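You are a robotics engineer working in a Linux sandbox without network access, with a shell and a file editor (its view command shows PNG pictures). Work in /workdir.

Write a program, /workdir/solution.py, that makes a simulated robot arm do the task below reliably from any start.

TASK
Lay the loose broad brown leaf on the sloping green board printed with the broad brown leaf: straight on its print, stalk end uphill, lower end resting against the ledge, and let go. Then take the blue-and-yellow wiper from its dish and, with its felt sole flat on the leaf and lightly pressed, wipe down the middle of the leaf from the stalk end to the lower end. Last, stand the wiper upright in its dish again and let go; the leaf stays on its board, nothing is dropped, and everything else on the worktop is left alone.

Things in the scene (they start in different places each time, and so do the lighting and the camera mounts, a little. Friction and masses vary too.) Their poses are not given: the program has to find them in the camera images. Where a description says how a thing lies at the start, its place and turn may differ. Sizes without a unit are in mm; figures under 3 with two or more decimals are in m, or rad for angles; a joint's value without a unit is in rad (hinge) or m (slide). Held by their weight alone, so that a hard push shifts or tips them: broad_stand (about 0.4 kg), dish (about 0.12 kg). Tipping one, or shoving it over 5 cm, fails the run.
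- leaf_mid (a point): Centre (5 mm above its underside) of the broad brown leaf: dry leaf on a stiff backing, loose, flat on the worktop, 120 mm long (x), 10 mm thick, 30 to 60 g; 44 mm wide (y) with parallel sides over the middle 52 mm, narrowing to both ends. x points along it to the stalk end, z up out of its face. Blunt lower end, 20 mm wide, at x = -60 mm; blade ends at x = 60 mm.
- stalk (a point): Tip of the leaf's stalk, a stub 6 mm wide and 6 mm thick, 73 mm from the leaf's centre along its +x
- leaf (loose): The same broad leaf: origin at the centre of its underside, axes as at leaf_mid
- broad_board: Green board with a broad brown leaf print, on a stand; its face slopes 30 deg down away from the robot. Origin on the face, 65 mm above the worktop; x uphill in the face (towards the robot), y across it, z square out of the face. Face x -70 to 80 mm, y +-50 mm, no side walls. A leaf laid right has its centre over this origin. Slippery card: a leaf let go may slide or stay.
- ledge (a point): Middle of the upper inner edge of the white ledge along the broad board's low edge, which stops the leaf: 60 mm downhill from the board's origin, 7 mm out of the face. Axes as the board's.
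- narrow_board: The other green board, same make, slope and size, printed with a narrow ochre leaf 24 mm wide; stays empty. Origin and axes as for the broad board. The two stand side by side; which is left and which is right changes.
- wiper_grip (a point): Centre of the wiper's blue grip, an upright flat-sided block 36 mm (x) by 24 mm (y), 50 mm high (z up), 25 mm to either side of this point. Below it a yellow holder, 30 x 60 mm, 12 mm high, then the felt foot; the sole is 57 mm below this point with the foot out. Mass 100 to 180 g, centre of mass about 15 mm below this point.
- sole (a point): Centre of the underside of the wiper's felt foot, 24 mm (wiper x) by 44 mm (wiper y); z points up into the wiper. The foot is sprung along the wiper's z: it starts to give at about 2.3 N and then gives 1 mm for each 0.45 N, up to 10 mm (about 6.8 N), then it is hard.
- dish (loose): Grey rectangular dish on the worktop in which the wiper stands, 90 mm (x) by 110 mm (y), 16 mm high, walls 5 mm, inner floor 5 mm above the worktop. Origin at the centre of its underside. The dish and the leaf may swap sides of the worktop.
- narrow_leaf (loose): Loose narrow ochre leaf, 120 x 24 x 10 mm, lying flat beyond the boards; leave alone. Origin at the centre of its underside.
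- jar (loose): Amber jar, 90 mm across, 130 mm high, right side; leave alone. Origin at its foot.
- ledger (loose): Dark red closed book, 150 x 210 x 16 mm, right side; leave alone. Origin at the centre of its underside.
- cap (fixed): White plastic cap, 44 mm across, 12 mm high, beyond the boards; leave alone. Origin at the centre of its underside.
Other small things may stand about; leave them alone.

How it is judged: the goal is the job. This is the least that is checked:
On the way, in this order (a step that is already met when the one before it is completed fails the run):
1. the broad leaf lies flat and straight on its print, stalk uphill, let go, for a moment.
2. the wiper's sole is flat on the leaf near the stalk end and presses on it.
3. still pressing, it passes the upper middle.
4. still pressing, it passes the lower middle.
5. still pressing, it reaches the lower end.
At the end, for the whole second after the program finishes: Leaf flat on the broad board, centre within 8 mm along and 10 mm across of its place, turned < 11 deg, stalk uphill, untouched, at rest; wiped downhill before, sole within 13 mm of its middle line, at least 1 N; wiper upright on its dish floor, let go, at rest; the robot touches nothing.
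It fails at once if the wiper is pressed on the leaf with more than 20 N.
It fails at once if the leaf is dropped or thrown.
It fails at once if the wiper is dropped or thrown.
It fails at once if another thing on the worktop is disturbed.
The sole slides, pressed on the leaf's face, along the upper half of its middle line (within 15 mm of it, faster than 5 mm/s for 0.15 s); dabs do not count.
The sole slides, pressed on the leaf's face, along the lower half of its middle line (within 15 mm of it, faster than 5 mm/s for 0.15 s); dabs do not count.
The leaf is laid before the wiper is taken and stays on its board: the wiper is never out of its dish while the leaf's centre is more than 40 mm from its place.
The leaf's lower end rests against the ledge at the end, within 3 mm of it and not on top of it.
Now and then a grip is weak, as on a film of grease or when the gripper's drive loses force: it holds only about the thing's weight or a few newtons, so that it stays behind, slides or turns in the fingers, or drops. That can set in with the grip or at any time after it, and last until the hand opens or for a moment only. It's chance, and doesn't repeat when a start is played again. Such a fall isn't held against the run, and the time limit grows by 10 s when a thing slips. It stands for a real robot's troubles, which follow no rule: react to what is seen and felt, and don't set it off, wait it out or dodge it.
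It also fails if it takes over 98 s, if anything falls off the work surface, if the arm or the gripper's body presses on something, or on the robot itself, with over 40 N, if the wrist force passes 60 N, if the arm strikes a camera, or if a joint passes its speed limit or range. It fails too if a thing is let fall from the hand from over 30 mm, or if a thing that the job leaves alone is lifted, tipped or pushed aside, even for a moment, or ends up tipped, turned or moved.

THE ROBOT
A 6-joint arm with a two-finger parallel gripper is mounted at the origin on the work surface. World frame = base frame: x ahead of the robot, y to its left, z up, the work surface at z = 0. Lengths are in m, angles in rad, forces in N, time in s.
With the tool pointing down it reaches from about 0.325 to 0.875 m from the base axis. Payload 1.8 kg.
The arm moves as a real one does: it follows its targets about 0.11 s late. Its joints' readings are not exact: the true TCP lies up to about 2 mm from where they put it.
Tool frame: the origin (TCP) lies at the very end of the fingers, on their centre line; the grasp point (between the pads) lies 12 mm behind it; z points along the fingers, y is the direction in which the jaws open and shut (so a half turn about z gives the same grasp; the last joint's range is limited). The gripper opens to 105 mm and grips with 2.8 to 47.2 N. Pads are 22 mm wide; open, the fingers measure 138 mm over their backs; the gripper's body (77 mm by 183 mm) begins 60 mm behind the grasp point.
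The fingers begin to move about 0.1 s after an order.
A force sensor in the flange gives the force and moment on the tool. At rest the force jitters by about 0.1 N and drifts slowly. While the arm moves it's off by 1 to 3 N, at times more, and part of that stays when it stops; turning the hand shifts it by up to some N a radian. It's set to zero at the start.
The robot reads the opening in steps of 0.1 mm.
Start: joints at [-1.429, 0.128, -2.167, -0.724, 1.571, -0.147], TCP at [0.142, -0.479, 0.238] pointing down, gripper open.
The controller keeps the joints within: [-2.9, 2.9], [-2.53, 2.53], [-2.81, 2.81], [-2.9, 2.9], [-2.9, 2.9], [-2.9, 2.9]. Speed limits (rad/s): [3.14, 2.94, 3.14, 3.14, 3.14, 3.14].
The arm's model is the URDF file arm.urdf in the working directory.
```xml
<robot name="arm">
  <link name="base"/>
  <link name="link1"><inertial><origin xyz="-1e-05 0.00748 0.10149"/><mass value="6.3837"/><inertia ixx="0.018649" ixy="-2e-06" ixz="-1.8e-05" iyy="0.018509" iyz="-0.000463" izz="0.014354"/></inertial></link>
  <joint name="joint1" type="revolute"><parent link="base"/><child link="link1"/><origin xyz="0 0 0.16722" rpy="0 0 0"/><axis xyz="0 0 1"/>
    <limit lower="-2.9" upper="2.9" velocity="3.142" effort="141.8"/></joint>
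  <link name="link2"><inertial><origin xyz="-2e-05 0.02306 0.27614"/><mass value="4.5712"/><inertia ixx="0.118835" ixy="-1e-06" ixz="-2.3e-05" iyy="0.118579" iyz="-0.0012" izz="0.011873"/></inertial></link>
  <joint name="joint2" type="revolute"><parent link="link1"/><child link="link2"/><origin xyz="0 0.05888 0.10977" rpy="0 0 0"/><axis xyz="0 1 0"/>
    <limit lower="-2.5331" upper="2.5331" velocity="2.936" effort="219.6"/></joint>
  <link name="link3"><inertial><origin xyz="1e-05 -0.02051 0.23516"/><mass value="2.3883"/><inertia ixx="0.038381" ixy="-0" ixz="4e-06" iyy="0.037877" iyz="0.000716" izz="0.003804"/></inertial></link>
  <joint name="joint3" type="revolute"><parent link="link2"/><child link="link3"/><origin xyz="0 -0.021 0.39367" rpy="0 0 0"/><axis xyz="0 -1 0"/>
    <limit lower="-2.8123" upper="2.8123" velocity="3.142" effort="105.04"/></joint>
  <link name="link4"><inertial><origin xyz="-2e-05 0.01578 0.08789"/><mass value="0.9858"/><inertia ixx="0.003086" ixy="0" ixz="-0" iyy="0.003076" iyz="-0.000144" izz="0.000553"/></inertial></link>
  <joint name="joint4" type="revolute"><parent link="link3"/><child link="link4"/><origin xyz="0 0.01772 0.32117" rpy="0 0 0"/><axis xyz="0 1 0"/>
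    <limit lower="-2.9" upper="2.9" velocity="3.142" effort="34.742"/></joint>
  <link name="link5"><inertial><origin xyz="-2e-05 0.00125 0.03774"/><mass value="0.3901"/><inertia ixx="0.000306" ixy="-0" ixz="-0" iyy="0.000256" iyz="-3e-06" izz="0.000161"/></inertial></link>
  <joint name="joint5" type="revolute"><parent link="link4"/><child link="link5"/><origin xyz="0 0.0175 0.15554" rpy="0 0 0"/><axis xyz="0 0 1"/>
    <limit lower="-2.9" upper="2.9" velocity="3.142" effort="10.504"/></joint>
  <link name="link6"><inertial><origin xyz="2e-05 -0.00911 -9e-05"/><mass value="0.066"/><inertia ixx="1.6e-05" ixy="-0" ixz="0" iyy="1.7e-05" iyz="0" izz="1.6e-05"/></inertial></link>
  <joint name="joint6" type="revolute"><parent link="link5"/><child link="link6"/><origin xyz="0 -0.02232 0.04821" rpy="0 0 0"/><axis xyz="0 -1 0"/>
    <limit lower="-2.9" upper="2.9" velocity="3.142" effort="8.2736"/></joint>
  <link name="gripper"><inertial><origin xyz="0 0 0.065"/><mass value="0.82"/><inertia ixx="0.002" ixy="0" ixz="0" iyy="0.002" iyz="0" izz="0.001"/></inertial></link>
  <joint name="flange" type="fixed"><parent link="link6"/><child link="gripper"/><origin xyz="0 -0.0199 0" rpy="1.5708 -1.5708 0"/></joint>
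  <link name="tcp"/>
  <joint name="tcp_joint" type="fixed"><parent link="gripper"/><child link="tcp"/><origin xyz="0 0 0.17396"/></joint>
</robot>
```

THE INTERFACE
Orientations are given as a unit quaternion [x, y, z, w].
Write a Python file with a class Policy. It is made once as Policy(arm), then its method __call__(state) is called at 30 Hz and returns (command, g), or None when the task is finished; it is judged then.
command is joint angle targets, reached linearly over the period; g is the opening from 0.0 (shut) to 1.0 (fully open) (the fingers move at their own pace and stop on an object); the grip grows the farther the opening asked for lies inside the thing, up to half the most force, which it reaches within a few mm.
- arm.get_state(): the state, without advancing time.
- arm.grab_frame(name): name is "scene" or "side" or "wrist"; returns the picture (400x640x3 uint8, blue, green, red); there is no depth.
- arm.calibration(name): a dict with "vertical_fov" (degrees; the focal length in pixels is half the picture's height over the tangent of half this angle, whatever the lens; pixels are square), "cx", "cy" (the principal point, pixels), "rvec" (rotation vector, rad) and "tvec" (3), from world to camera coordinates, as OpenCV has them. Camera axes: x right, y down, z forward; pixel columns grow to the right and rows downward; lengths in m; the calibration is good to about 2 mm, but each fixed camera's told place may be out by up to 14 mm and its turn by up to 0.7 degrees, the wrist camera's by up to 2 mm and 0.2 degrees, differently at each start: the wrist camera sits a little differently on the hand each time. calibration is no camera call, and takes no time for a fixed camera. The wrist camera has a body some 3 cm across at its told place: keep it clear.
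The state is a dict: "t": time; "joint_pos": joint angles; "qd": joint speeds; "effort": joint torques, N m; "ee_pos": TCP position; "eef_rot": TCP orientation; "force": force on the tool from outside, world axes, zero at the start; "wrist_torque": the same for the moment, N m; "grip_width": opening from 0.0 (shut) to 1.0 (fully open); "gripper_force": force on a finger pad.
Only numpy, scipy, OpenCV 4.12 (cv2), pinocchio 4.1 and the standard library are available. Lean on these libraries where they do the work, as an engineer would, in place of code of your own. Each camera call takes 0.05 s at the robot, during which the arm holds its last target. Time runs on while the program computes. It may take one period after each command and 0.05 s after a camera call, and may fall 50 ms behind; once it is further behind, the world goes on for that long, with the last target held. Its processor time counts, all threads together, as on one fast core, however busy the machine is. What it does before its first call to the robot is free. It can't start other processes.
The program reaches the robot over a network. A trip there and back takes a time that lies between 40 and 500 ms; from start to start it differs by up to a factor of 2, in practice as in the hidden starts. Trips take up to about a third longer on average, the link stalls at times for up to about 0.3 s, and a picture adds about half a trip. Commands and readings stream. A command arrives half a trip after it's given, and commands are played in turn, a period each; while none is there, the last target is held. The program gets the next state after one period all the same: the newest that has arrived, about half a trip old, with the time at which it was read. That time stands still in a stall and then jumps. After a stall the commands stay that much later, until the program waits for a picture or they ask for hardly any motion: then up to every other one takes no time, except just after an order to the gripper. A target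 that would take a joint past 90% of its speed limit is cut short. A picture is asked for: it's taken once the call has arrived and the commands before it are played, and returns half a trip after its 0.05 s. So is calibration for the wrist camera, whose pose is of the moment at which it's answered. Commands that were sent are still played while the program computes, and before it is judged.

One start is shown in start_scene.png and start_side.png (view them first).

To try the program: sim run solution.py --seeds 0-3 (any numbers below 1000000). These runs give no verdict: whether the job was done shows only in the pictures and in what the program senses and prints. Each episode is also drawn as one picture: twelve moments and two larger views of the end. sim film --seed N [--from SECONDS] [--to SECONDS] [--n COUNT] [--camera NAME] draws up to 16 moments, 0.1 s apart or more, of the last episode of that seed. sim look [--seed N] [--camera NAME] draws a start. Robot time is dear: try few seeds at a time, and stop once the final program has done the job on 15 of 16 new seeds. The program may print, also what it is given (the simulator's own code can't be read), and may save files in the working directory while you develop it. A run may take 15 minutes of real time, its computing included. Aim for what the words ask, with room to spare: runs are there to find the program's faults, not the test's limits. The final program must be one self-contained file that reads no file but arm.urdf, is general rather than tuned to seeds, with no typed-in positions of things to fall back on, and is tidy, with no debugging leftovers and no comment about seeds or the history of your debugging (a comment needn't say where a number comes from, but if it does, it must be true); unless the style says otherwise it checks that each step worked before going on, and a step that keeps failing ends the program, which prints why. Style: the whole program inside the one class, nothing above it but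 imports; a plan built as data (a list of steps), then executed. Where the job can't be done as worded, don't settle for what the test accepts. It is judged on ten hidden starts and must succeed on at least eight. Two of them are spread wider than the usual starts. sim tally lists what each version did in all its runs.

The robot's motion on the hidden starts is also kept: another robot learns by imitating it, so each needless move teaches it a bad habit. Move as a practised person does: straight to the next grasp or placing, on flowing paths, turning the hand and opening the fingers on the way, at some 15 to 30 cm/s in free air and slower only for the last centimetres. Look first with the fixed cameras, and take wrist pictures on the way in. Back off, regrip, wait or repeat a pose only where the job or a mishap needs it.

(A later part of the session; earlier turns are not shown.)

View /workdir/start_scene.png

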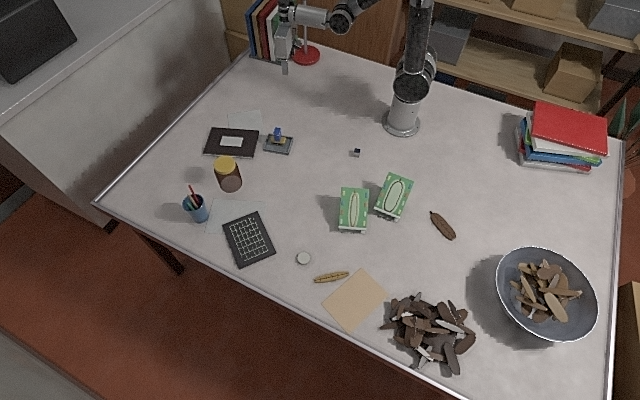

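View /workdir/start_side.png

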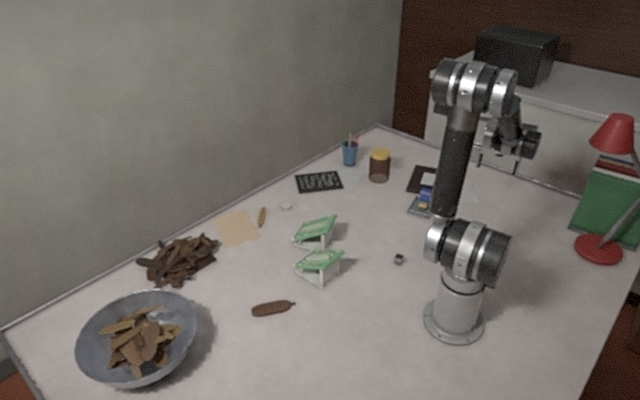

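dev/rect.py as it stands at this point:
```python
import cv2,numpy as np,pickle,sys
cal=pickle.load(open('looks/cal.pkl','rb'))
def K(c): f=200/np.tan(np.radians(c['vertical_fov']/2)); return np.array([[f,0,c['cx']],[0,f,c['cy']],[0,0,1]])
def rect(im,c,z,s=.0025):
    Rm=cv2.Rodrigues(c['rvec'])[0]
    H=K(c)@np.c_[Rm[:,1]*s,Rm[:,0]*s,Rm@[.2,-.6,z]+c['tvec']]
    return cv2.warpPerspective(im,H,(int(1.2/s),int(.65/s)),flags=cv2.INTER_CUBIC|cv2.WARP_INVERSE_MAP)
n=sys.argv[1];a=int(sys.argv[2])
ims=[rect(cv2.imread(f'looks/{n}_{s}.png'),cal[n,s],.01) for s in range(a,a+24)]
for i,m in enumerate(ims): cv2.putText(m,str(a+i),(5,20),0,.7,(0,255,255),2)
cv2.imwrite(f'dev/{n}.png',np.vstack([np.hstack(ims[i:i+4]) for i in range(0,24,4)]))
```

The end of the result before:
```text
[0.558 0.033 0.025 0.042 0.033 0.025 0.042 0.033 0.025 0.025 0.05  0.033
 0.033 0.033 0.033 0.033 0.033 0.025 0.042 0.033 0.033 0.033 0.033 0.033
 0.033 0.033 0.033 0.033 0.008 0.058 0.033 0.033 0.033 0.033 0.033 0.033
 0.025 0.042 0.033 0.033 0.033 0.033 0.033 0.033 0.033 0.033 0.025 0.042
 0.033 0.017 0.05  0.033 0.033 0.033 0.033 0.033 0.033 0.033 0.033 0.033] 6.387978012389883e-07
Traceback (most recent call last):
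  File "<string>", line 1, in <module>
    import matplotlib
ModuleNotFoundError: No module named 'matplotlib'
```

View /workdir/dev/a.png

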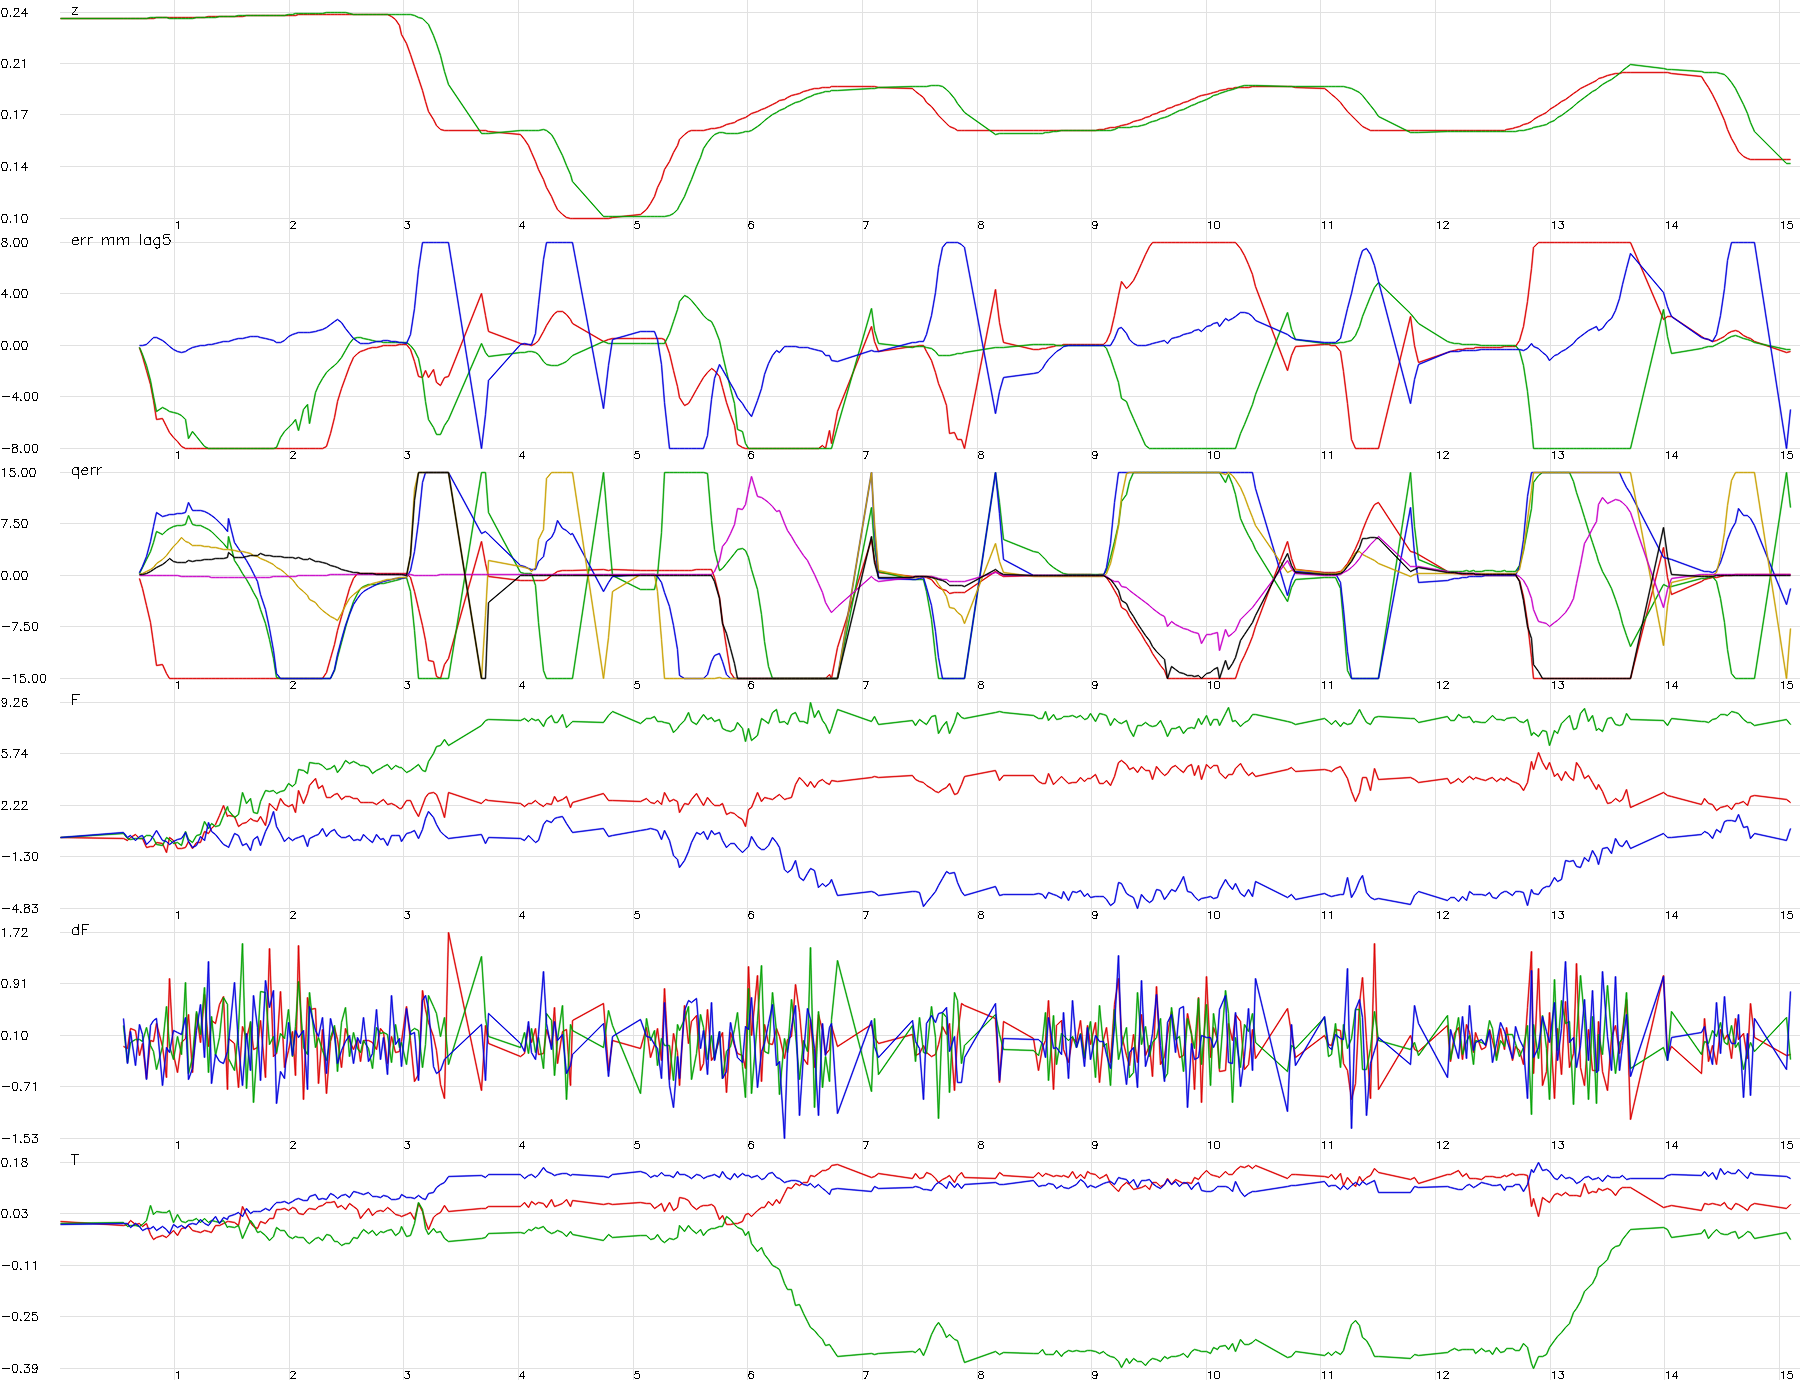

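```bash
cd /workdir; cat > dev/vis.py <<'E'
from types import SimpleNamespace

import cv2
import numpy as np
import pinocchio as pin
from scipy import ndimage, optimize


class Policy:
    SLOPE = np.radians(30)
    BOARD_HEIGHT = 0.065
    LEAF_OUTLINE = [(-60, 10), (-52, 16), (-42, 20), (-26, 22), (26, 22), (42, 19.5), (52, 14), (60, 6)]
    BROAD_PRINT = [(-60, 21), (-42, 28), (-26, 29), (26, 29), (46, 26), (65, 14)]
    NARROW_PRINT = [(-60, 13), (-22, 19), (22, 19), (65, 11)]
    PLANAR = (0, 1, 5)

    def _build_models(self):
        solid = self._solid
        def board(print_outline):
            return SimpleNamespace(colour="green", height=0.0, size=0.045, margin=0.012, parts=[
                (solid([(-60, 50), (80, 50)], -4, 0), 1.0),
                (solid(print_outline, 0, 0), 0.3),
                (solid([(-67, 50), (-60, 50)], 0, 7), 0.0)])
        self.leaf_model = SimpleNamespace(colour="brown", height=0.01, size=0.02, margin=0.014, parts=[
            (solid([(58, 3), (73, 3)], 2, 8), 0.7),
            (solid(self.LEAF_OUTLINE, 0, 10), 1.0)])
        self.broad_model = board(self.BROAD_PRINT)
        self.narrow_model = board(self.NARROW_PRINT)
        self.wiper_model = SimpleNamespace(colour="blue", height=0.065, size=0.012, margin=0.015, parts=[
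            (solid([(-15, 30), (15, 30)], 20, 32), -1.0),
            (solid([(-18, 12), (18, 12)], 32, 82), 0.7),
            (solid([(-18, 12), (18, 12)], 82, 82), 1.0)])

    @staticmethod
    def _solid(outline, bottom, top):
        return np.array([(x, side * y, z) for x, y in outline for side in (-1, 1) for z in (bottom, top)]) / 1000

    @staticmethod
    def _pose(x=0.0, y=0.0, z=0.0, roll=0.0, pitch=0.0, yaw=0.0):
        return pin.SE3(pin.rpy.rpyToMatrix(roll, pitch, yaw), np.array([x, y, z], float))

    @staticmethod
    def _apply(pose, points):
        return points @ pose.rotation.T + pose.translation

    @staticmethod
    def _camera_pose(cal):
        return pin.SE3(cv2.Rodrigues(np.array(cal["rvec"], float))[0], np.array(cal["tvec"], float)).inverse()

    def _view(self, image, cal, pose):
        focal = image.shape[0] / 2 / np.tan(np.radians(cal["vertical_fov"]) / 2)
        lens = np.array([[focal, 0, cal["cx"]], [0, focal, cal["cy"]], [0, 0, 1]])
        log = cv2.log(cv2.GaussianBlur(image.astype(np.float32), (0, 0), 0.6) + 10)
        few = log[::6, ::6].reshape(-1, 3)
        bright = few[few[:, 1] > np.median(few[:, 1])]
        grey = np.median(bright - bright[:, 1:2], axis=0) + np.median(bright[:, 1])
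        b, g, r = cv2.split(log - grey)
        return SimpleNamespace(
            pose=pose, focal=focal, matrix=lens @ pose.inverse().homogeneous[:3], hidden=np.zeros(g.shape, np.uint8),
            brown=np.clip(r - g, 0, 0.25), green=np.clip(g - (r + b) / 2, 0, 0.3),
            blue=np.clip(b - np.maximum(r, g), 0, 0.4) - np.clip(np.minimum(r, g) - b, 0, 0.4), dark=-g)

    @staticmethod
    def _project(view, points):
        p = points @ view.matrix[:, :3].T + view.matrix[:, 3]
        return (p[..., :2] / np.maximum(p[..., 2:], 1e-3)).astype(np.float32)

    def _sample(self, view, colour, points):
        return cv2.remap(getattr(view, colour), self._project(view, points), None, cv2.INTER_LINEAR)

    def _patch(self, view, model, pose, count):
        corners = self._project(view, self._apply(pose, np.vstack([v for v, _ in model.parts])))
        margin = model.margin * view.focal / np.linalg.norm(pose.translation - view.pose.translation)
        hull = cv2.convexHull(np.clip(corners, -2000, 2000).round().astype(np.int32))
        mask = np.zeros_like(view.hidden)
        cv2.fillConvexPoly(mask, hull, 1)
        cv2.polylines(mask, [hull], True, 1, int(2 * margin) + 1)
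        pixels = cv2.findNonZero(mask & ~view.hidden)
        if pixels is None or len(pixels) < 40:
            return None
        pixels = pixels[:, 0]
        if len(pixels) > count:
            pixels = pixels[(np.arange(count) * 0.6180339887 % 1 * len(pixels)).astype(int)]
        return pixels.T.astype(np.float32), getattr(view, model.colour)[pixels[:, 1], pixels[:, 0]]

    def _render(self, view, model, pose, pixels):
        drawn = np.zeros(pixels.shape[1])
        for corners, value in model.parts:
            hull = cv2.convexHull(self._project(view, self._apply(pose, corners)))[:, 0].astype(float)
            edge = np.roll(hull, -1, axis=0) - hull
            inward = edge[:, ::-1] * (-1, 1) / (np.hypot(*edge.T)[:, None] + 1e-9)
            depth = (inward @ pixels - (inward * hull).sum(1)[:, None]).min(0)
            drawn += np.clip(0.5 + depth / 2.5, 0, 1) * (value - drawn)
        return drawn

    @staticmethod
    def _unit(values, floor=0.01):
        values = values - values.mean()
        return values / np.sqrt(values @ values + floor ** 2 * len(values))

    def _score(self, view, model, pose, count=500):
        patch = self._patch(view, model, pose, count)
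        return 0.0 if patch is None else self._unit(patch[1]) @ self._unit(self._render(view, model, pose, patch[0]))

    def _fit(self, view, model, pose, free=PLANAR, axes=np.eye(3), count=2500):
        scale = np.array([0.001] * 3 + [0.02] * 3)
        def moved(x):
            step = np.zeros(6)
            step[list(free)] = x
            step *= scale
            return pin.SE3(pin.exp3(axes @ step[3:]) @ pose.rotation, pose.translation + axes @ step[:3])
        for share in (4, 1):
            patch = self._patch(view, model, pose, count // share)
            if patch is None:
                return 0.0, pose
            pixels, seen = patch[0], self._unit(patch[1])
            x = optimize.leastsq(lambda x: self._unit(self._render(view, model, moved(x - 10), pixels)) - seen,
                                 np.full(len(free), 10.0), epsfcn=1e-4, ftol=1e-3, maxfev=60, full_output=True)[0]
            pose = moved(x - 10)
        return self._unit(self._render(view, model, pose, pixels)) @ seen, pose

    def _blobs(self, view, model, height, centre, radius, count):
        cell = 0.005
        span = np.arange(-radius, radius, cell)
        grid = np.stack(np.broadcast_arrays(centre[0] + span[:, None], centre[1] + span, height), -1)
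        plan = np.maximum(self._sample(view, model.colour, grid), 0)
        blob = cv2.GaussianBlur(plan, (0, 0), model.size / cell) - cv2.GaussianBlur(plan, (0, 0), 2 * model.size / cell)
        reach = np.hypot(grid[..., 0], grid[..., 1])
        peak = (blob == ndimage.maximum_filter(blob, 5)) & (blob > 0.003) & (reach > 0.27) & (reach < 0.85) & (grid[..., 0] > 0.1)
        return grid[peak][np.argsort(-blob[peak])[:count]]

    def _search(self, view, model, base, yaws, centre=(0.3, 0), radius=0.65, count=10, keep=3):
        found = []
        for x, y, _ in self._blobs(view, model, base.translation[2] + model.height, centre, radius, count):
            poses = [self._pose(x, y, yaw=yaw) * base for yaw in yaws]
            found.append(max(((self._score(view, model, p), p) for p in poses), key=lambda f: f[0]))
        found.sort(key=lambda f: -f[0])
        return sorted((self._fit(view, model, pose) for _, pose in found[:keep]), key=lambda f: -f[0])
E
cat > dev/t2.py <<'E'
import sys,pickle,time;sys.path.insert(0,'dev')
from vis import *
cv2.setNumThreads(1)
P=Policy();P._build_models();cal=pickle.load(open('looks/cal.pkl','rb'))
def f(r): 
    return ' '.join('%.2f(%4.0f,%4.0f,%4.0f)'%(s,*(p.translation[:2]*1e3),np.degrees(np.arctan2(p.rotation[1,0],p.rotation[0,0]))) for s,p in r)
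for s in range(60):
    for n in ('scene','side'):
        t=time.process_time()
        c=cal[n,s];v=P._view(cv2.imread(f'looks/{n}_{s}.png'),c,P._camera_pose(c))
        L=P._search(v,P.leaf_model,P._pose(),np.arange(8)*np.pi/8,keep=2)
        W=P._search(v,P.wiper_model,P._pose(z=.005),np.arange(4)*np.pi/4,count=6,keep=2)
        B=[]
        if n=='scene':
            B=P._search(v,P.broad_model,P._pose(z=.065,pitch=-P.SLOPE),np.pi+np.array([-.5,0,.5]),count=3,keep=2)
            B+=[P._fit(v,P.narrow_model,p) for _,p in B]
        print(s,n[:2],'%.2f'%(time.process_time()-t),'L',f(L),'W',f(W),'B',f(B[:2]),[round(float(b[0]),2) for b in B[2:]])
E
OMP_NUM_THREADS=1 python3 dev/t2.py
```

```text
0 sc 0.18 L 0.93( 513, 423, 111) 0.66( 615,-520,  39) W 0.93( 540,-360,  15) 0.49( 544, 541,  10) B 0.91( 589, -15, 171) 0.82( 539,-165, 179) [0.89, 0.93]
0 si 0.11 L 0.94( 494, 417, 110) 0.73( 436,-515, -24) W 0.91( 514,-362,  25) 0.69( 735,-432,  81) B  []
1 sc 0.15 L 0.95( 478,-237,  -2) 0.70( 620,-513,  31) W 0.89( 472, 385, 151) 0.47( 317, -86,  30) B 0.91( 617, -39,-172) 0.79( 480, 167, 174) [0.9, 0.93]
1 si 0.10 L 0.91( 455,-241,  -4) 0.79( 396,-494, 126) W 0.93( 450, 384, 152) 0.71( 737,-438,  11) B  []
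2 sc 0.14 L 0.95( 576,-348,   3) 0.61( 394,-634, 143) W 0.94( 550, 384,  29) 0.47( 322, -84,  13) B 0.91( 475, -12, 173) 0.80( 643,-101,-167) [0.89, 0.93]
2 si 0.10 L 0.92( 548,-360,   3) 0.79( 433,-587, 126) W 0.91( 532, 381,  28) 0.71( 740,-442,-175) B  []
3 sc 0.16 L 0.90( 559, 287, 108) 0.70( 773, 204, 164) W 0.93( 486,-242, 120) 0.61( 116, 537, 103) B 0.77( 476, 170, 168) 0.46( 588,-577, 124) [0.9, 0.51]
3 si 0.10 L 0.93( 539, 219, 109) 0.77( 324,-612, 112) W 0.88( 468,-301, -33) 0.70( 732,-433,  81) B  []
4 sc 0.14 L 0.94( 497,-368,  68) 0.63( 814, 117, 133) W 0.93( 579, 228,  48) 0.54( 606, 544,  44) B 0.90( 550,  51, 173) 0.79( 657,-108, 165) [0.9, 0.91]
4 si 0.09 L 0.94( 482,-390,  70) 0.69( 788, 117, 135) W 0.93( 565, 225,  39) 0.93( 565, 226,  43) B  []
5 sc 0.14 L 0.95( 475, 352, 153) 0.63( 377,-640, 118) W 0.93( 619,-330,  -8) 0.58( 612, 547,  47) B 0.93( 529,-178, 176) 0.79( 475, 175, 178) [0.91, 0.92]
5 si 0.10 L 0.93( 458, 351, 153) 0.83( 426,-565, 111) W 0.90( 588,-331,   4) 0.90( 587,-330, 174) B  []
6 sc 0.16 L 0.95( 494,-219, 133) 0.63( 614,-523,  40) W 0.92( 467, 283, 163) 0.41( 551, 539,  18) B 0.89( 442, 132, 179) 0.77( 701,-154, 160) [0.89, 0.91]
6 si 0.11 L 0.91( 466,-234, 132) 0.37( 794,  68, 164) W 0.92( 445, 280, 154) 0.69( 737,-437,  61) B  []
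7 sc 0.15 L 0.96( 533, 361,  22) 0.60( 589,-553,  63) W 0.94( 524,-300,  42) 0.47( 772, -15,  86) B 0.83( 509, -49, 177) 0.71( 634,  66,-156) [0.79, 0.86]
7 si 0.09 L 0.93( 519, 361,  21) 0.54( 477,-629, 108) W 0.90( 495,-309,  40) 0.68( 730,-442,  70) B  []
8 sc 0.13 L 0.94( 484, 299,  76) 0.65( 768, 130,  83) W 0.90( 575,-352,  -7) 0.58( 609, 545,  44) B 0.90( 546,  93,-172) 0.78( 556, -98, 168) [0.88, 0.91]
8 si 0.10 L 0.94( 454, 303,  74) 0.58( 287,-479, 114) W 0.91( 528,-370,   7) 0.66( 199,-245,   0) B  []
9 sc 0.15 L 0.96( 640,-224,  97) 0.60( 596,-506,  43) W 0.91( 552, 381, 159) 0.50( 619, 554,  44) B 0.92( 511,-150,-175) 0.80( 501, 106,-165) [0.9, 0.93]
9 si 0.10 L 0.93( 618,-227,  97) 0.65( 424,-532,  47) W 0.92( 530, 379, -26) 0.61( 191,-221,  76) B  []
10 sc 0.16 L 0.95( 522,-305,  28) 0.69( 584,-483,  26) W 0.90( 449, 404,   4) 0.62( 611, 549,  45) B 0.91( 548, 113, 174) 0.80( 541,-141,-164) [0.89, 0.93]
10 si 0.09 L 0.75( 492,-320,  30) 0.72( 635,-565, 154) W 0.92( 434, 398,   4) 0.69( 747,-440,  70) B  []
11 sc 0.14 L 0.92( 594,-283, 140) 0.61( 566,-578, 135) W 0.94( 408, 395,  45) 0.45( 603, 539,  41) B 0.91( 521, 133, 173) 0.80( 422,-150,-176) [0.89, 0.92]
11 si 0.10 L 0.92( 569,-294, 139) 0.75( 462,-643, 116) W 0.94( 392, 393,  40) 0.69( 741,-447,  63) B  []
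12 sc 0.17 L 0.95( 597, 399,  64) 0.72( 490,-595,  29) W 0.88( 500,-201,  29) 0.47( 310, -72,  34) B 0.88( 475,  32, 175) 0.75( 560, 155,-178) [0.86, 0.91]
12 si 0.10 L 0.94( 583, 389,  64) 0.68( 297,-490, 115) W 0.87( 474,-214,  35) 0.69( 725,-422,-167) B  []
13 sc 0.14 L 0.95( 454, 334,  72) 0.60( 461,-640, 132) W 0.94( 564,-274, -16) 0.47( 319, -85,  13) B 0.91( 473, -66, 176) 0.80( 680, 182, 172) [0.9, 0.93]
13 si 0.10 L 0.93( 439, 333,  72) 0.71( 809,  99, 158) W 0.91( 536,-280,  -2) 0.72( 734,-441,  67) B  []
14 sc 0.15 L 0.96( 591, 358, 109) 0.63( 455,-663, 142) W 0.94( 662,-241,  -7) 0.51( 620, 541,  46) B 0.90( 604, -41,-173) 0.78( 646, 147, 177) [0.88, 0.92]
14 si 0.11 L 0.94( 568, 361, 109) 0.65( 280,-475, 114) W 0.88( 629,-240,-168) 0.72( 731,-440, 178) B  []
15 sc 0.14 L 0.94( 506,-440,  92) 0.63( 572,-538,  48) W 0.95( 472, 273, -15) 0.37( 546, 540,  14) B 0.90( 636, 212, 173) 0.80( 537,  28,-156) [0.87, 0.93]
15 si 0.10 L 0.92( 484,-451,  94) 0.64( 304,-518, 112) W 0.91( 454, 271, -15) 0.68( 741,-443,  77) B  []
16 sc 0.15 L 0.96( 499, 202, 149) 0.67( 778, 138, 131) W 0.90( 594,-241,  23) 0.47( 319, -79,  32) B 0.89( 618, -77, 178) 0.78( 458,   7,-164) [0.88, 0.91]
16 si 0.11 L 0.94( 480, 194, 148) 0.68( 301,-533, 107) W 0.89( 567,-245,  28) 0.89( 568,-245,  33) B  []
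17 sc 0.14 L 0.95( 432, 333,  -1) 0.59( 552,-548,  43) W 0.92( 439,-365, 138) 0.46( 620, 550,  44) B 0.92( 624,  78, 178) 0.81( 500, -73,-178) [0.9, 0.94]
17 si 0.10 L 0.93( 415, 331,  -1) 0.77( 420,-531, 137) W 0.90( 409,-368, -35) 0.90( 409,-368, 141) B  []
18 sc 0.12 L 0.95( 587,-242, 106) 0.57( 597,-546,  26) W 0.93( 536, 346,   9) 0.61( 620, 554,  45) B 0.90( 494, -19, 173) 0.79( 651, 198,-151) [0.9, 0.93]
18 si 0.09 L 0.93( 564,-251, 107) 0.69( 409,-485,  31) W 0.91( 517, 344,   8) 0.68( 738,-445,  77) B  []
19 sc 0.13 L 0.96( 403,-297,  23) 0.62( 774,  87, 133) W 0.95( 439, 418, -19) 0.41( 754,-233,  93) B 0.90( 547,-153, 174) 0.79( 603,  83, 180) [0.91, 0.93]
19 si 0.10 L 0.93( 378,-307,  24) 0.64( 745,  95, 118) W 0.92( 421, 417, -24) 0.71( 743,-445,  68) B  []
20 sc 0.14 L 0.95( 411, 310,  41) 0.69( 804, 118, 139) W 0.83( 496,-438,  36) 0.62( 611, 548,  45) B 0.86( 442,-149,-178) 0.78( 587,  -9,-159) [0.84, 0.92]
20 si 0.09 L 0.93( 391, 308,  41) 0.70( 306,-500, 114) W 0.88( 464,-452,  31) 0.70( 735,-442,  56) B  []
21 sc 0.15 L 0.96( 574, 319,  -8) 0.66( 810, 121, 141) W 0.92( 375,-247,   1) 0.53( 614, 547,  47) B 0.90( 527, 190, 175) 0.79( 644,-122, 175) [0.88, 0.93]
21 si 0.09 L 0.93( 554, 315,  -8) 0.59( 300,-524, 112) W 0.89( 343,-254,  15) 0.69( 742,-439,  71) B  []
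22 sc 0.15 L 0.95( 616,-293,   4) 0.77( 775,  41, 158) W 0.94( 546, 349,  -1) 0.54( 818, -38, 137) B 0.91( 543,-137,-177) 0.80( 478, 125,-159) [0.88, 0.91]
22 si 0.10 L 0.83( 602,-300,   8) 0.77( 751,  37, 156) W 0.91( 526, 346,   5) 0.70( 745,-440,  68) B  []
23 sc 0.14 L 0.96( 504,-237,  64) 0.58( 637,-545,  65) W 0.94( 508, 275, -15) 0.59( 616, 549,  46) B 0.89( 488, 115, 174) 0.81( 638, -99, 155) [0.87, 0.92]
23 si 0.12 L 0.93( 474,-247,  65) 0.66( 307,-518, 108) W 0.72( 734,-442,  67) 0.64( 563, 556,  63) B  []
24 sc 0.13 L 0.96( 601, 324,  97) 0.66( 773, 127, 112) W 0.93( 410,-212, 143) 0.46( 607, 544,  44) B 0.92( 649,  -7, 180) 0.80( 592, 162,-173) [0.89, 0.93]
24 si 0.10 L 0.93( 582, 319,  98) 0.67( 749, 132, 106) W 0.91( 389,-213, 151) 0.90( 389,-213, -26) B  []
25 sc 0.15 L 0.96( 564, 278,  50) 0.72( 773, 128, 155) W 0.91( 554,-418, 160) 0.49( 607, 544,  43) B 0.90( 455,  26, 179) 0.78( 628, -89, 174) [0.89, 0.89]
25 si 0.10 L 0.89( 545, 277,  51) 0.55( 557,-491,  92) W 0.90( 542,-447,  -5) 0.46( 200,-243,  50) B  []
26 sc 0.16 L 0.95( 466,-371, 118) 0.65( 621,-520,  29) W 0.90( 543, 252,  -5) 0.66( 448, 610,  92) B 0.91( 654, 106,-176) 0.80( 617, -81, 178) [0.89, 0.93]
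26 si 0.10 L 0.92( 438,-379, 118) 0.73( 791, 118, 146) W 0.89( 520, 247,   4) 0.71( 736,-440,  70) B  []
27 sc 0.17 L 0.72( 441, 202,  57) 0.65( 598,-538,  16) W 0.94( 534,-249,  41) 0.49( 318,-111,  34) B 0.88( 483, -88, 180) 0.76( 595, 169, 165) [0.85, 0.85]
27 si 0.10 L 0.94( 442, 222,  36) 0.67( 468,-632, 120) W 0.88( 497,-227,  38) 0.71( 728,-441,  12) B  []
28 sc 0.16 L 0.96( 405, 367,  11) 0.58( 779, 149, 103) W 0.87( 522,-238,   1) 0.47( 799, -39,  97) B 0.88( 587, 215, 173) 0.73( 643,  29,-134) [0.87, 0.88]
28 si 0.11 L 0.95( 401, 352,  14) 0.58( 314,-531, 110) W 0.88( 480,-289,  13) 0.71( 734,-444,  87) B  []
29 sc 0.13 L 0.95( 603,-216, 105) 0.61( 632,-538,  74) W 0.88( 420, 206,  23) 0.48( 611, 543,  49) B 0.90( 540,  14, 180) 0.82( 473,-195, 156) [0.89, 0.94]
29 si 0.10 L 0.92( 548,-232, 101) 0.69( 446,-578, 117) W 0.92( 397, 210,  30) 0.69( 746,-442,  65) B  []
30 sc 0.14 L 0.96( 462, 226,   1) 0.63( 617,-517,  37) W 0.93( 500,-382, 163) 0.45( 317, -83,  36) B 0.74( 483, -36, 167) 0.26( 583,  50,-154) [0.85, 0.29]
30 si 0.10 L 0.94( 445, 223,   1) 0.59( 755, 124, 102) W 0.89( 470,-389,-179) 0.72( 737,-434,  74) B  []
31 sc 0.15 L 0.94( 558,-381, 142) 0.54( 460,-634, 160) W 0.93( 577, 358,  -2) 0.38( 800, -41, 136) B 0.89( 594,-105,-180) 0.80( 517, 108, 157) [0.89, 0.93]
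31 si 0.11 L 0.92( 535,-394, 140) 0.73( 311,-505, 115) W 0.92( 555, 355,   1) 0.70( 739,-443,  62) B  []
32 sc 0.14 L 0.95( 610, 250,  41) 0.57( 579,-493,  88) W 0.94( 644,-324,  -4) 0.45( 325, -89,  13) B 0.91( 510, -73, 177) 0.80( 417, 151, 173) [0.9, 0.93]
32 si 0.10 L 0.93( 590, 254,  40) 0.70( 605,-555,  92) W 0.91( 612,-324,   1) 0.91( 612,-324, 179) B  []
33 sc 0.15 L 0.85( 625, 316,  23) 0.65( 573,-519,  38) W 0.93( 556,-341, 115) 0.55( 784, -76, 131) B 0.91( 455,-132, 175) 0.79( 588, 137, 166) [0.89, 0.93]
33 si 0.10 L 0.93( 603, 312,  22) 0.69( 472,-579, 124) W 0.91( 531,-347, 116) 0.91( 532,-348, 111) B  []
34 sc 0.15 L 0.95( 497, 347,  79) 0.59( 399,-653, 127) W 0.93( 596,-326, 111) 0.47( 617, 547,  40) B 0.90( 412, 167,-176) 0.79( 476, -62, 174) [0.87, 0.91]
34 si 0.10 L 0.93( 478, 341,  79) 0.62( 460,-612, 112) W 0.89( 573,-333,  99) 0.69( 742,-435,  79) B  []
35 sc 0.15 L 0.97( 494, 441,  92) 0.62( 545,-554,  37) W 0.93( 415,-233, 162) 0.41( 317, -87,   5) B 0.91( 624,-194,-172) 0.80( 498,  16, 178) [0.91, 0.93]
35 si 0.10 L 0.93( 477, 436,  92) 0.59( 311,-504, 116) W 0.90( 387,-237, 167) 0.90( 387,-238, -10) B  []
36 sc 0.13 L 0.96( 575, 314,  70) 0.64( 443,-643, 111) W 0.93( 462,-409, 142) 0.45( 317, -84,   9) B 0.90( 618, 176, 179) 0.80( 550, -24,-175) [0.88, 0.91]
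36 si 0.10 L 0.64( 308,-653, 114) 0.59( 752, 407,  95) W 0.91( 441,-433, -31) 0.72( 746,-453,  69) B  []
37 sc 0.13 L 0.94( 359, 305, 101) 0.65( 587,-533,  28) W 0.94( 600,-292,   3) 0.57( 764, -68, 134) B 0.79( 620, -22, 148) 0.72( 451, -30,-177) [0.9, 0.69]
37 si 0.10 L 0.93( 342, 300, 101) 0.76( 447,-570, 139) W 0.91( 576,-296,  15) 0.68( 741,-440,  79) B  []
38 sc 0.14 L 0.96( 556, 188,  71) 0.60( 554,-566, 140) W 0.92( 551,-317, 155) 0.47( 770,-240,  54) B 0.88( 615, -35,-177) 0.82( 480,-152, 157) [0.85, 0.92]
38 si 0.10 L 0.89( 537, 187,  72) 0.76( 298,-504, 112) W 0.86( 533,-335, 178) 0.71( 753,-457, 169) B  []
39 sc 0.16 L 0.95( 387,-279, 135) 0.60( 456,-663, 103) W 0.94( 431, 238, 154) 0.52( 611, 549,  47) B 0.90( 614,-134, 177) 0.80( 633,  75, 166) [0.89, 0.92]
39 si 0.09 L 0.91( 361,-278, 134) 0.63( 775, 101, 156) W 0.90( 412, 241, -25) 0.67( 742,-452,  76) B  []
40 sc 0.15 L 0.96( 426,-380,  42) 0.71( 775, 124, 152) W 0.91( 429, 295, 148) 0.47( 317, -83,  16) B 0.92( 477,-167, 172) 0.80( 580, 116, 164) [0.91, 0.94]
40 si 0.11 L 0.92( 401,-385,  42) 0.72( 431,-522,   4) W 0.91( 409, 294, -26) 0.70( 736,-435,  79) B  []
41 sc 0.15 L 0.95( 583,-288, 136) 0.57( 566,-499,  90) W 0.94( 404, 263,  42) 0.53( 553, 536,  22) B 0.90( 557, 171,-174) 0.76( 485,   8,-174) [0.86, 0.88]
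41 si 0.10 L 0.91( 554,-290, 136) 0.69( 592,-556, 152) W 0.92( 384, 261,  43) 0.69( 205,-250,  -0) B  []
42 sc 0.15 L 0.96( 608,-340, 114) 0.69( 784, 112, 160) W 0.94( 378, 379,  33) 0.69( 792, -66, 137) B 0.90( 618, 155,-176) 0.81( 575,-154, 164) [0.85, 0.92]
42 si 0.11 L 0.88( 581,-359, 114) 0.63( 304,-497, 113) W 0.92( 361, 377,  42) 0.69( 732,-442, 163) B  []
43 sc 0.14 L 0.61( 551,-561,  42) 0.59( 345,-663,  94) W 0.93( 421,-425,  -8) 0.52( 608, 544,  45) B 0.90( 550,  96,-174) 0.81( 515,-104, 177) [0.9, 0.93]
43 si 0.11 L 0.92( 561, 284,   8) 0.72( 304,-500, 114) W 0.91( 394,-439, 179) 0.91( 395,-439,   6) B  []
44 sc 0.15 L 0.94( 469,-184,  -4) 0.59( 475,-608,  22) W 0.91( 573, 315,  17) 0.50( 318, -84,  10) B 0.90( 545, 135,-171) 0.81( 587, -92, 167) [0.86, 0.93]
44 si 0.11 L 0.90( 440,-181,  -6) 0.68( 603,-561,  95) W 0.92( 559, 310,  22) 0.68( 725,-421,  72) B  []
45 sc 0.16 L 0.91( 562, 254,  10) 0.66( 806,  87, 150) W 0.92( 622,-230,  16) 0.57( 607, 544,  44) B 0.91( 517, 147,-175) 0.79( 524,  14,-176) [0.89, 0.93]
45 si 0.11 L 0.93( 542, 249,  10) 0.67( 776,  91, 148) W 0.91( 604,-233,  40) 0.71( 746,-442,-174) B  []
46 sc 0.16 L 0.94( 463,-189,  32) 0.65( 587,-536,  40) W 0.92( 517, 328, 147) 0.61( 613, 549,  47) B 0.91( 594,  -3,-177) 0.79( 653,-170,-160) [0.89, 0.93]
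46 si 0.11 L 0.92( 447,-196,  31) 0.62( 293,-487, 115) W 0.92( 500, 327, 143) 0.69( 743,-440,  77) B  []
47 sc 0.18 L 0.96( 406, 213,  14) 0.60( 544,-518,  68) W 0.94( 559,-288,  -7) 0.51( 836, -20, 134) B 0.90( 643,  73, 174) 0.78( 686, -89,-163) [0.86, 0.92]
47 si 0.11 L 0.93( 392, 211,  14) 0.66( 468,-600, 131) W 0.90( 534,-291,-177) 0.68( 743,-440,  79) B  []
48 sc 0.15 L 0.96( 604, 177, 122) 0.58( 796,  93, 122) W 0.94( 611,-275,   5) 0.53( 618, 549,  49) B 0.88( 575,  11,-175) 0.80( 479,-130, 169) [0.86, 0.91]
48 si 0.11 L 0.94( 581, 173, 122) 0.67( 293,-554, 108) W 0.70( 570, 569,  80) 0.70( 748,-437,  75) B  []
49 sc 0.15 L 0.95( 489, 329, 145) 0.74( 746,  46, 157) W 0.91( 477,-228,  -6) 0.41( 449,-500, 100) B 0.89( 532,  -2,-178) 0.76( 639,-200, 165) [0.89, 0.91]
49 si 0.11 L 0.93( 463, 341, 145) 0.76( 720,  57, 155) W 0.90( 443,-229, 175) 0.67( 731,-428,  77) B  []
50 sc 0.14 L 0.96( 492, 439, 123) 0.59( 603,-535,   2) W 0.93( 482,-239,  -3) 0.33( 320, -84,   6) B 0.90( 564,  63,-170) 0.78( 521, -96,-175) [0.89, 0.91]
50 si 0.11 L 0.94( 477, 435, 123) 0.64( 310,-576, 108) W 0.90( 458,-245,  10) 0.69( 744,-440,  71) B  []
51 sc 0.17 L 0.95( 487,-198,  -3) 0.66( 791, 107, 144) W 0.91( 521, 455,  -6) 0.56( 800, -64, 136) B 0.91( 457, -11, 175) 0.80( 533, 170,-155) [0.9, 0.93]
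51 si 0.11 L 0.92( 467,-204,  -3) 0.74( 432,-526,   4) W 0.93( 500, 452,  -6) 0.71( 743,-440,  58) B  []
52 sc 0.14 L 0.96( 508, 370, 157) 0.68( 799, 103, 146) W 0.92( 487,-327, 155) 0.61( 610, 549,  45) B 0.91( 567,-105, 173) 0.80( 612,  87, 161) [0.9, 0.93]
52 si 0.10 L 0.94( 489, 366, 156) 0.68( 767, 108, 143) W 0.89( 454,-330,   5) 0.66( 562, 547,  45) B  []
53 sc 0.14 L 0.96( 593,-251,  70) 0.78( 789,  36, 160) W 0.95( 557, 356,  46) 0.50( 607, 544,  45) B 0.91( 435,-107,-171) 0.80( 638,  96,-166) [0.89, 0.93]
53 si 0.10 L 0.91( 564,-254,  72) 0.66( 294,-483, 113) W 0.91( 537, 353,  43) 0.68( 198,-245,  -4) B  []
54 sc 0.17 L 0.95( 544,-372,  28) 0.61( 375,-648, 122) W 0.93( 435, 299, 108) 0.46( 324, -83,  12) B 0.90( 585,-175,-178) 0.78( 515,  83, 164) [0.91, 0.92]
54 si 0.11 L 0.91( 517,-386,  29) 0.67( 801, 106, 150) W 0.93( 416, 299, 107) 0.70( 741,-443,   1) B  []
55 sc 0.15 L 0.89( 421, 307, 150) 0.78( 766,  31, 133) W 0.92( 578,-247, -11) 0.32( 316, -84,  47) B 0.90( 465, -38, 175) 0.80( 496, 126,-146) [0.9, 0.93]
55 si 0.09 L 0.93( 405, 303, 150) 0.78( 744,  26, 134) W 0.91( 559,-256,  -3) 0.91( 558,-255, 172) B  []
56 sc 0.17 L 0.58( 615,-572,  31) 0.54( 599,-528,  46) W 0.92( 532,-245,  -6) 0.47( 314, -88,  15) B 0.92( 588, 106,-176) 0.81( 483, -61, 174) [0.89, 0.94]
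56 si 0.11 L 0.93( 467, 281,  82) 0.73( 793, 118, 148) W 0.90( 510,-248,  -2) 0.71( 740,-439,  76) B  []
57 sc 0.14 L 0.95( 467,-348,  69) 0.65( 817, 119, 136) W 0.89( 421, 397, 159) 0.57( 613, 546,  47) B 0.91( 589, 150, 177) 0.82( 573,-144, 163) [0.9, 0.94]
57 si 0.11 L 0.91( 441,-360,  71) 0.69( 787, 120, 136) W 0.93( 403, 395, -30) 0.70( 737,-440,  67) B  []
58 sc 0.15 L 0.96( 532, 400, 122) 0.60( 604,-493,  46) W 0.91( 602,-222,  47) 0.56( 618, 554,  42) B 0.92( 531, -26, 175) 0.79( 625, 138, 164) [0.9, 0.93]
58 si 0.10 L 0.93( 513, 395, 121) 0.70( 444,-566, 120) W 0.90( 578,-222,-137) 0.63( 563, 550,  44) B  []
59 sc 0.16 L 0.95( 534,-237,  77) 0.56( 382,-555, 112) W 0.94( 519, 218, 138) 0.52( 605, 543,  42) B 0.91( 416,-191, 178) 0.81( 505, -13, 176) [0.89, 0.93]
59 si 0.12 L 0.94( 519,-255,  80) 0.75( 299,-529, 106) W 0.91( 497, 218, -39) 0.56( 194,-229,  75) B  []
```

```bash
cd /workdir; cat > dev/t3.py <<'E'
import sys,pickle,time,glob;sys.path.insert(0,'dev')
from vis import *
P=Policy();P._build_models();cal=pickle.load(open('looks/cal.pkl','rb'))
pics,log,fx=pickle.load(open('data/p1_71526.pkl','rb'))
rows=[]
w=[p for p in pics if p[0]=='wiper']
for z in (.05,.08,.11):
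    r=[]
    for im,c in [fx['scene'],fx['side'],(w[0][1],w[0][3]),(w[1][1],w[1][3])]:
        v=P._view(im,c,P._camera_pose(c));v.img=im
        X=np.stack(np.meshgrid(np.arange(.4,.85,.001),np.arange(.35,.8,.001),[z]),-1)[:,:,0][...,[1,0,2]]
        a=P._sample(v,'img',X);a[::50,::3]=(0,0,255);a[::3,::50]=(0,0,255);r.append(a)
    rows.append(np.hstack(r))
cv2.imwrite('dev/a.png',np.vstack(rows))
E
python3 dev/t3.py
```

View /workdir/dev/a.png

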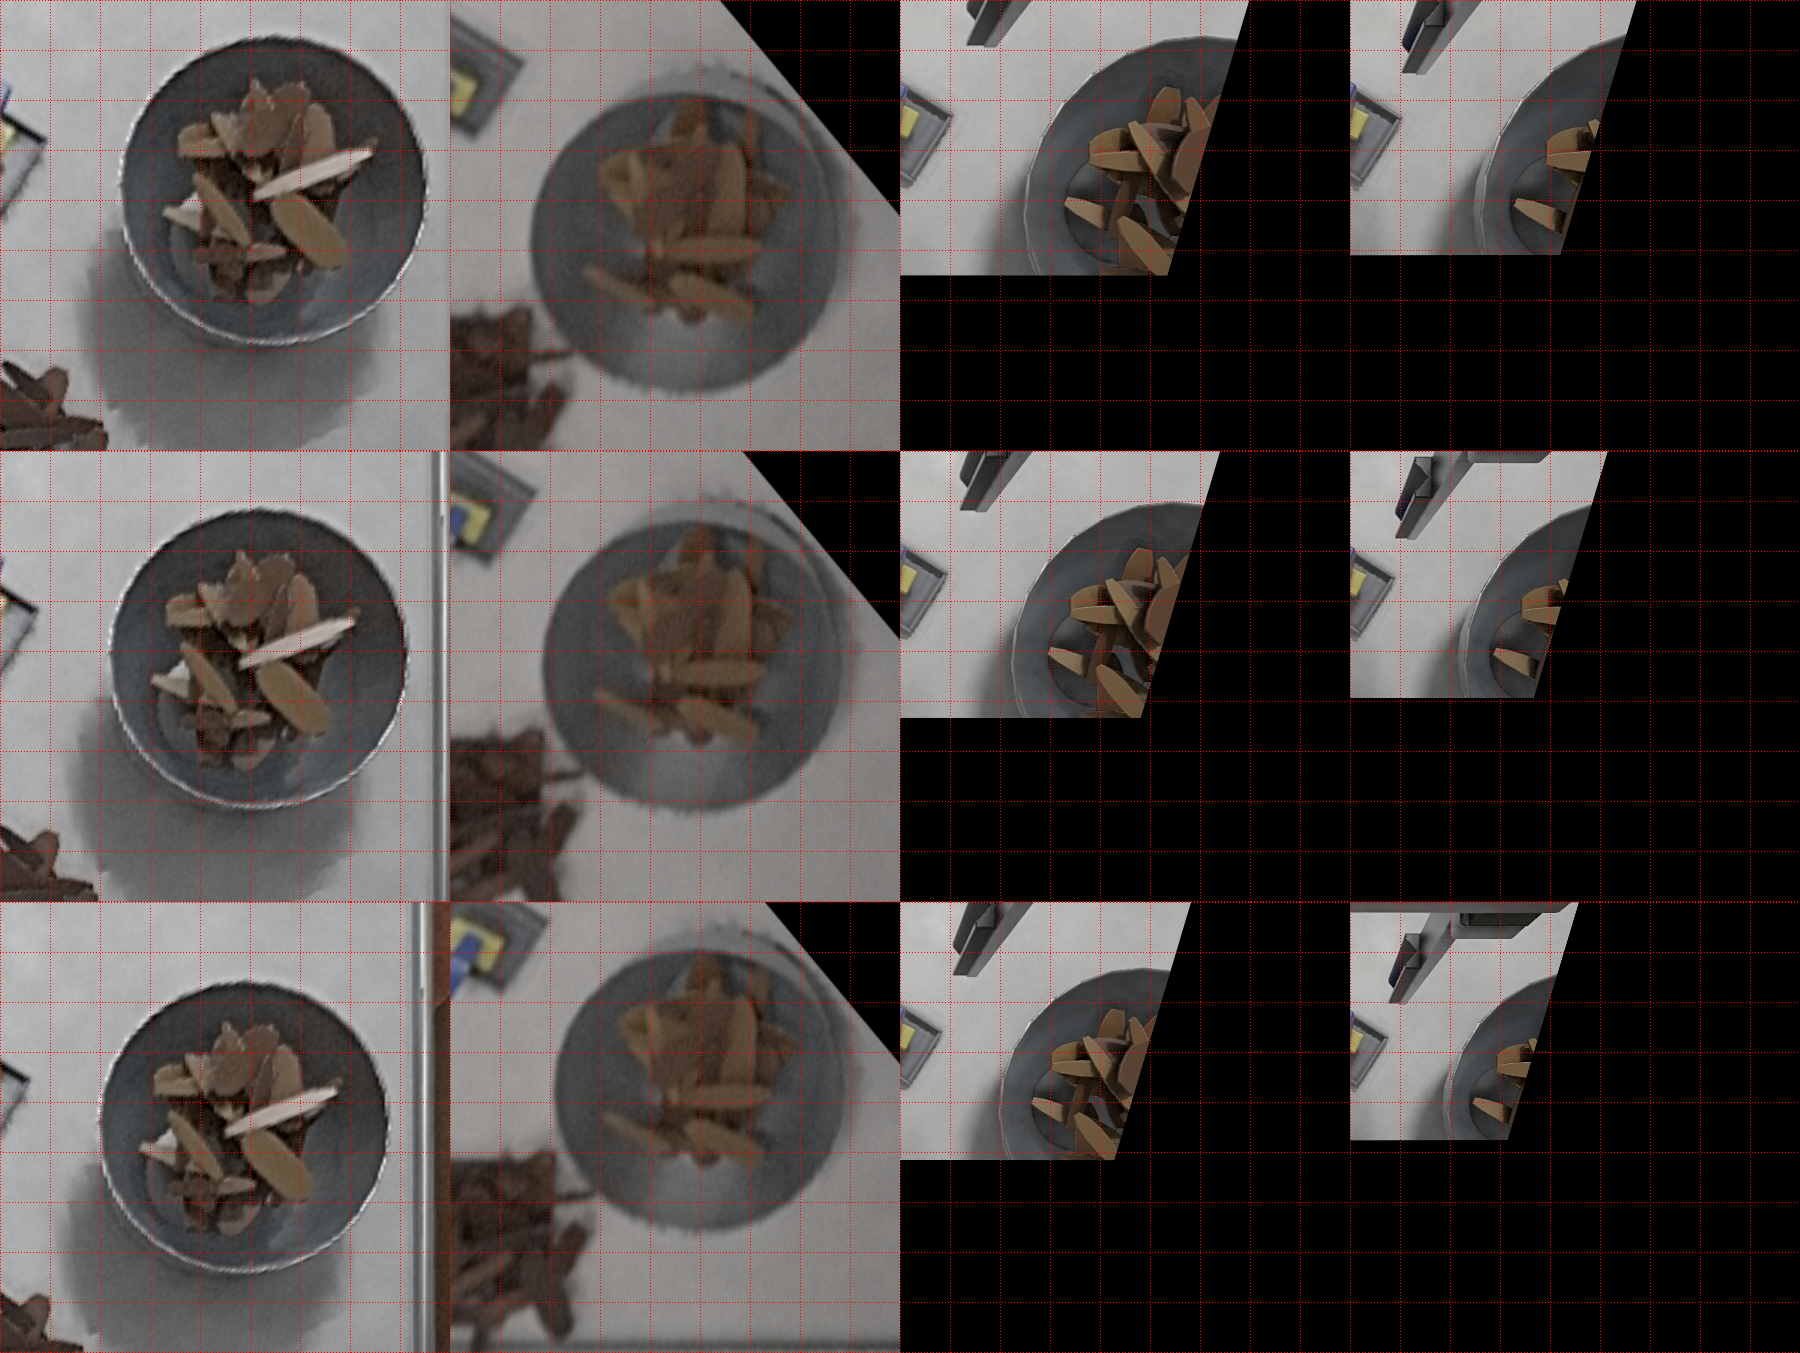

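```bash
cd /workdir; cat > dev/t4.py <<'E'
import sys,pickle,time,glob;sys.path.insert(0,'dev')
from vis import *
P=Policy();P._build_models();cal=pickle.load(open('looks/cal.pkl','rb'))
def clear(T,pts):
    p=P._apply(T.inverse(),pts)
    d=lambda c,h:np.linalg.norm(np.maximum(abs(p-c)-h,0),axis=1)+np.minimum((abs(p-c)-h).max(1),0)
    return min(d([0,0,.123],[.0385,.0915,.051]).min(),d([0,0,.036],[.011,.05,.036]).min())*1e3
a=np.linspace(0,2*np.pi,90);res=[]
for s in range(60):
    c=cal['scene',s];im=cv2.imread(f'looks/scene_{s}.png');v=P._view(im,c,P._camera_pose(c))
    L=P._search(v,P.leaf_model,P._pose(),np.arange(8)*np.pi/8,keep=2)[0]
    W=P._search(v,P.wiper_model,P._pose(z=.005),np.arange(4)*np.pi/4,count=6,keep=2)[0][1]
    B=P._search(v,P.broad_model,P._pose(z=.065,pitch=-P.SLOPE),np.pi+np.array([-.5,0,.5]),count=3,keep=2)
    if L[0]<.8 or s==3: continue
    g=np.array([(x,y,0) for x in np.linspace(-.07,.08,31) for y in np.linspace(-.05,.05,21)])
    bp=np.vstack([P._apply(b,g) for sc,b in B if sc>.6])
    v.yel=np.maximum(-v.blue,0)
    jm=SimpleNamespace(colour='yel',height=.13,size=.03,margin=.02,parts=[(np.c_[.04*np.cos(a[::6]),.04*np.sin(a[::6]),.13+0*a[::6]],1.)])
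    J=P._search(v,jm,P._pose(),[0],centre=(.55,-.5),radius=.2,count=2,keep=1)[0][1]
    jp=np.vstack([P._apply(J,np.c_[.045*np.cos(a),.045*np.sin(a),z+0*a]) for z in (.03,.08,.1,.13)])
    bw=np.c_[.56+.15*np.cos(a),.655+.15*np.sin(a),.085+0*a]
    T=L[1]*P._pose(z=.003);U=W*P._pose(z=.035)
    res.append((s,*[clear(T,x) for x in (bp,jp,bw)],*[clear(U,x) for x in (bp,jp,bw)]))
res=np.array(res)
for k,n in enumerate('leaf-board leaf-jar leaf-bowl wiper-board wiper-jar wiper-bowl'.split()): print(n,[(int(r[0]),int(r[k+1])) for r in res[np.argsort(res[:,k+1])[:10]]])
E
OMP_NUM_THREADS=1 python3 dev/t4.py
```

```text
Traceback (most recent call last):
  File "/workdir/dev/t4.py", line 19, in <module>
    J=P._search(v,jm,P._pose(),[0],centre=(.55,-.5),radius=.2,count=2,keep=1)[0][1]
      ~~~~~~~~~~~~~~~~~~~~~~~~~~~~~~~~~~~~~~~~~~~~~~~~~~~~~~~~~~~~~~~~~~~~~~~^^^
IndexError: list index out of range
```

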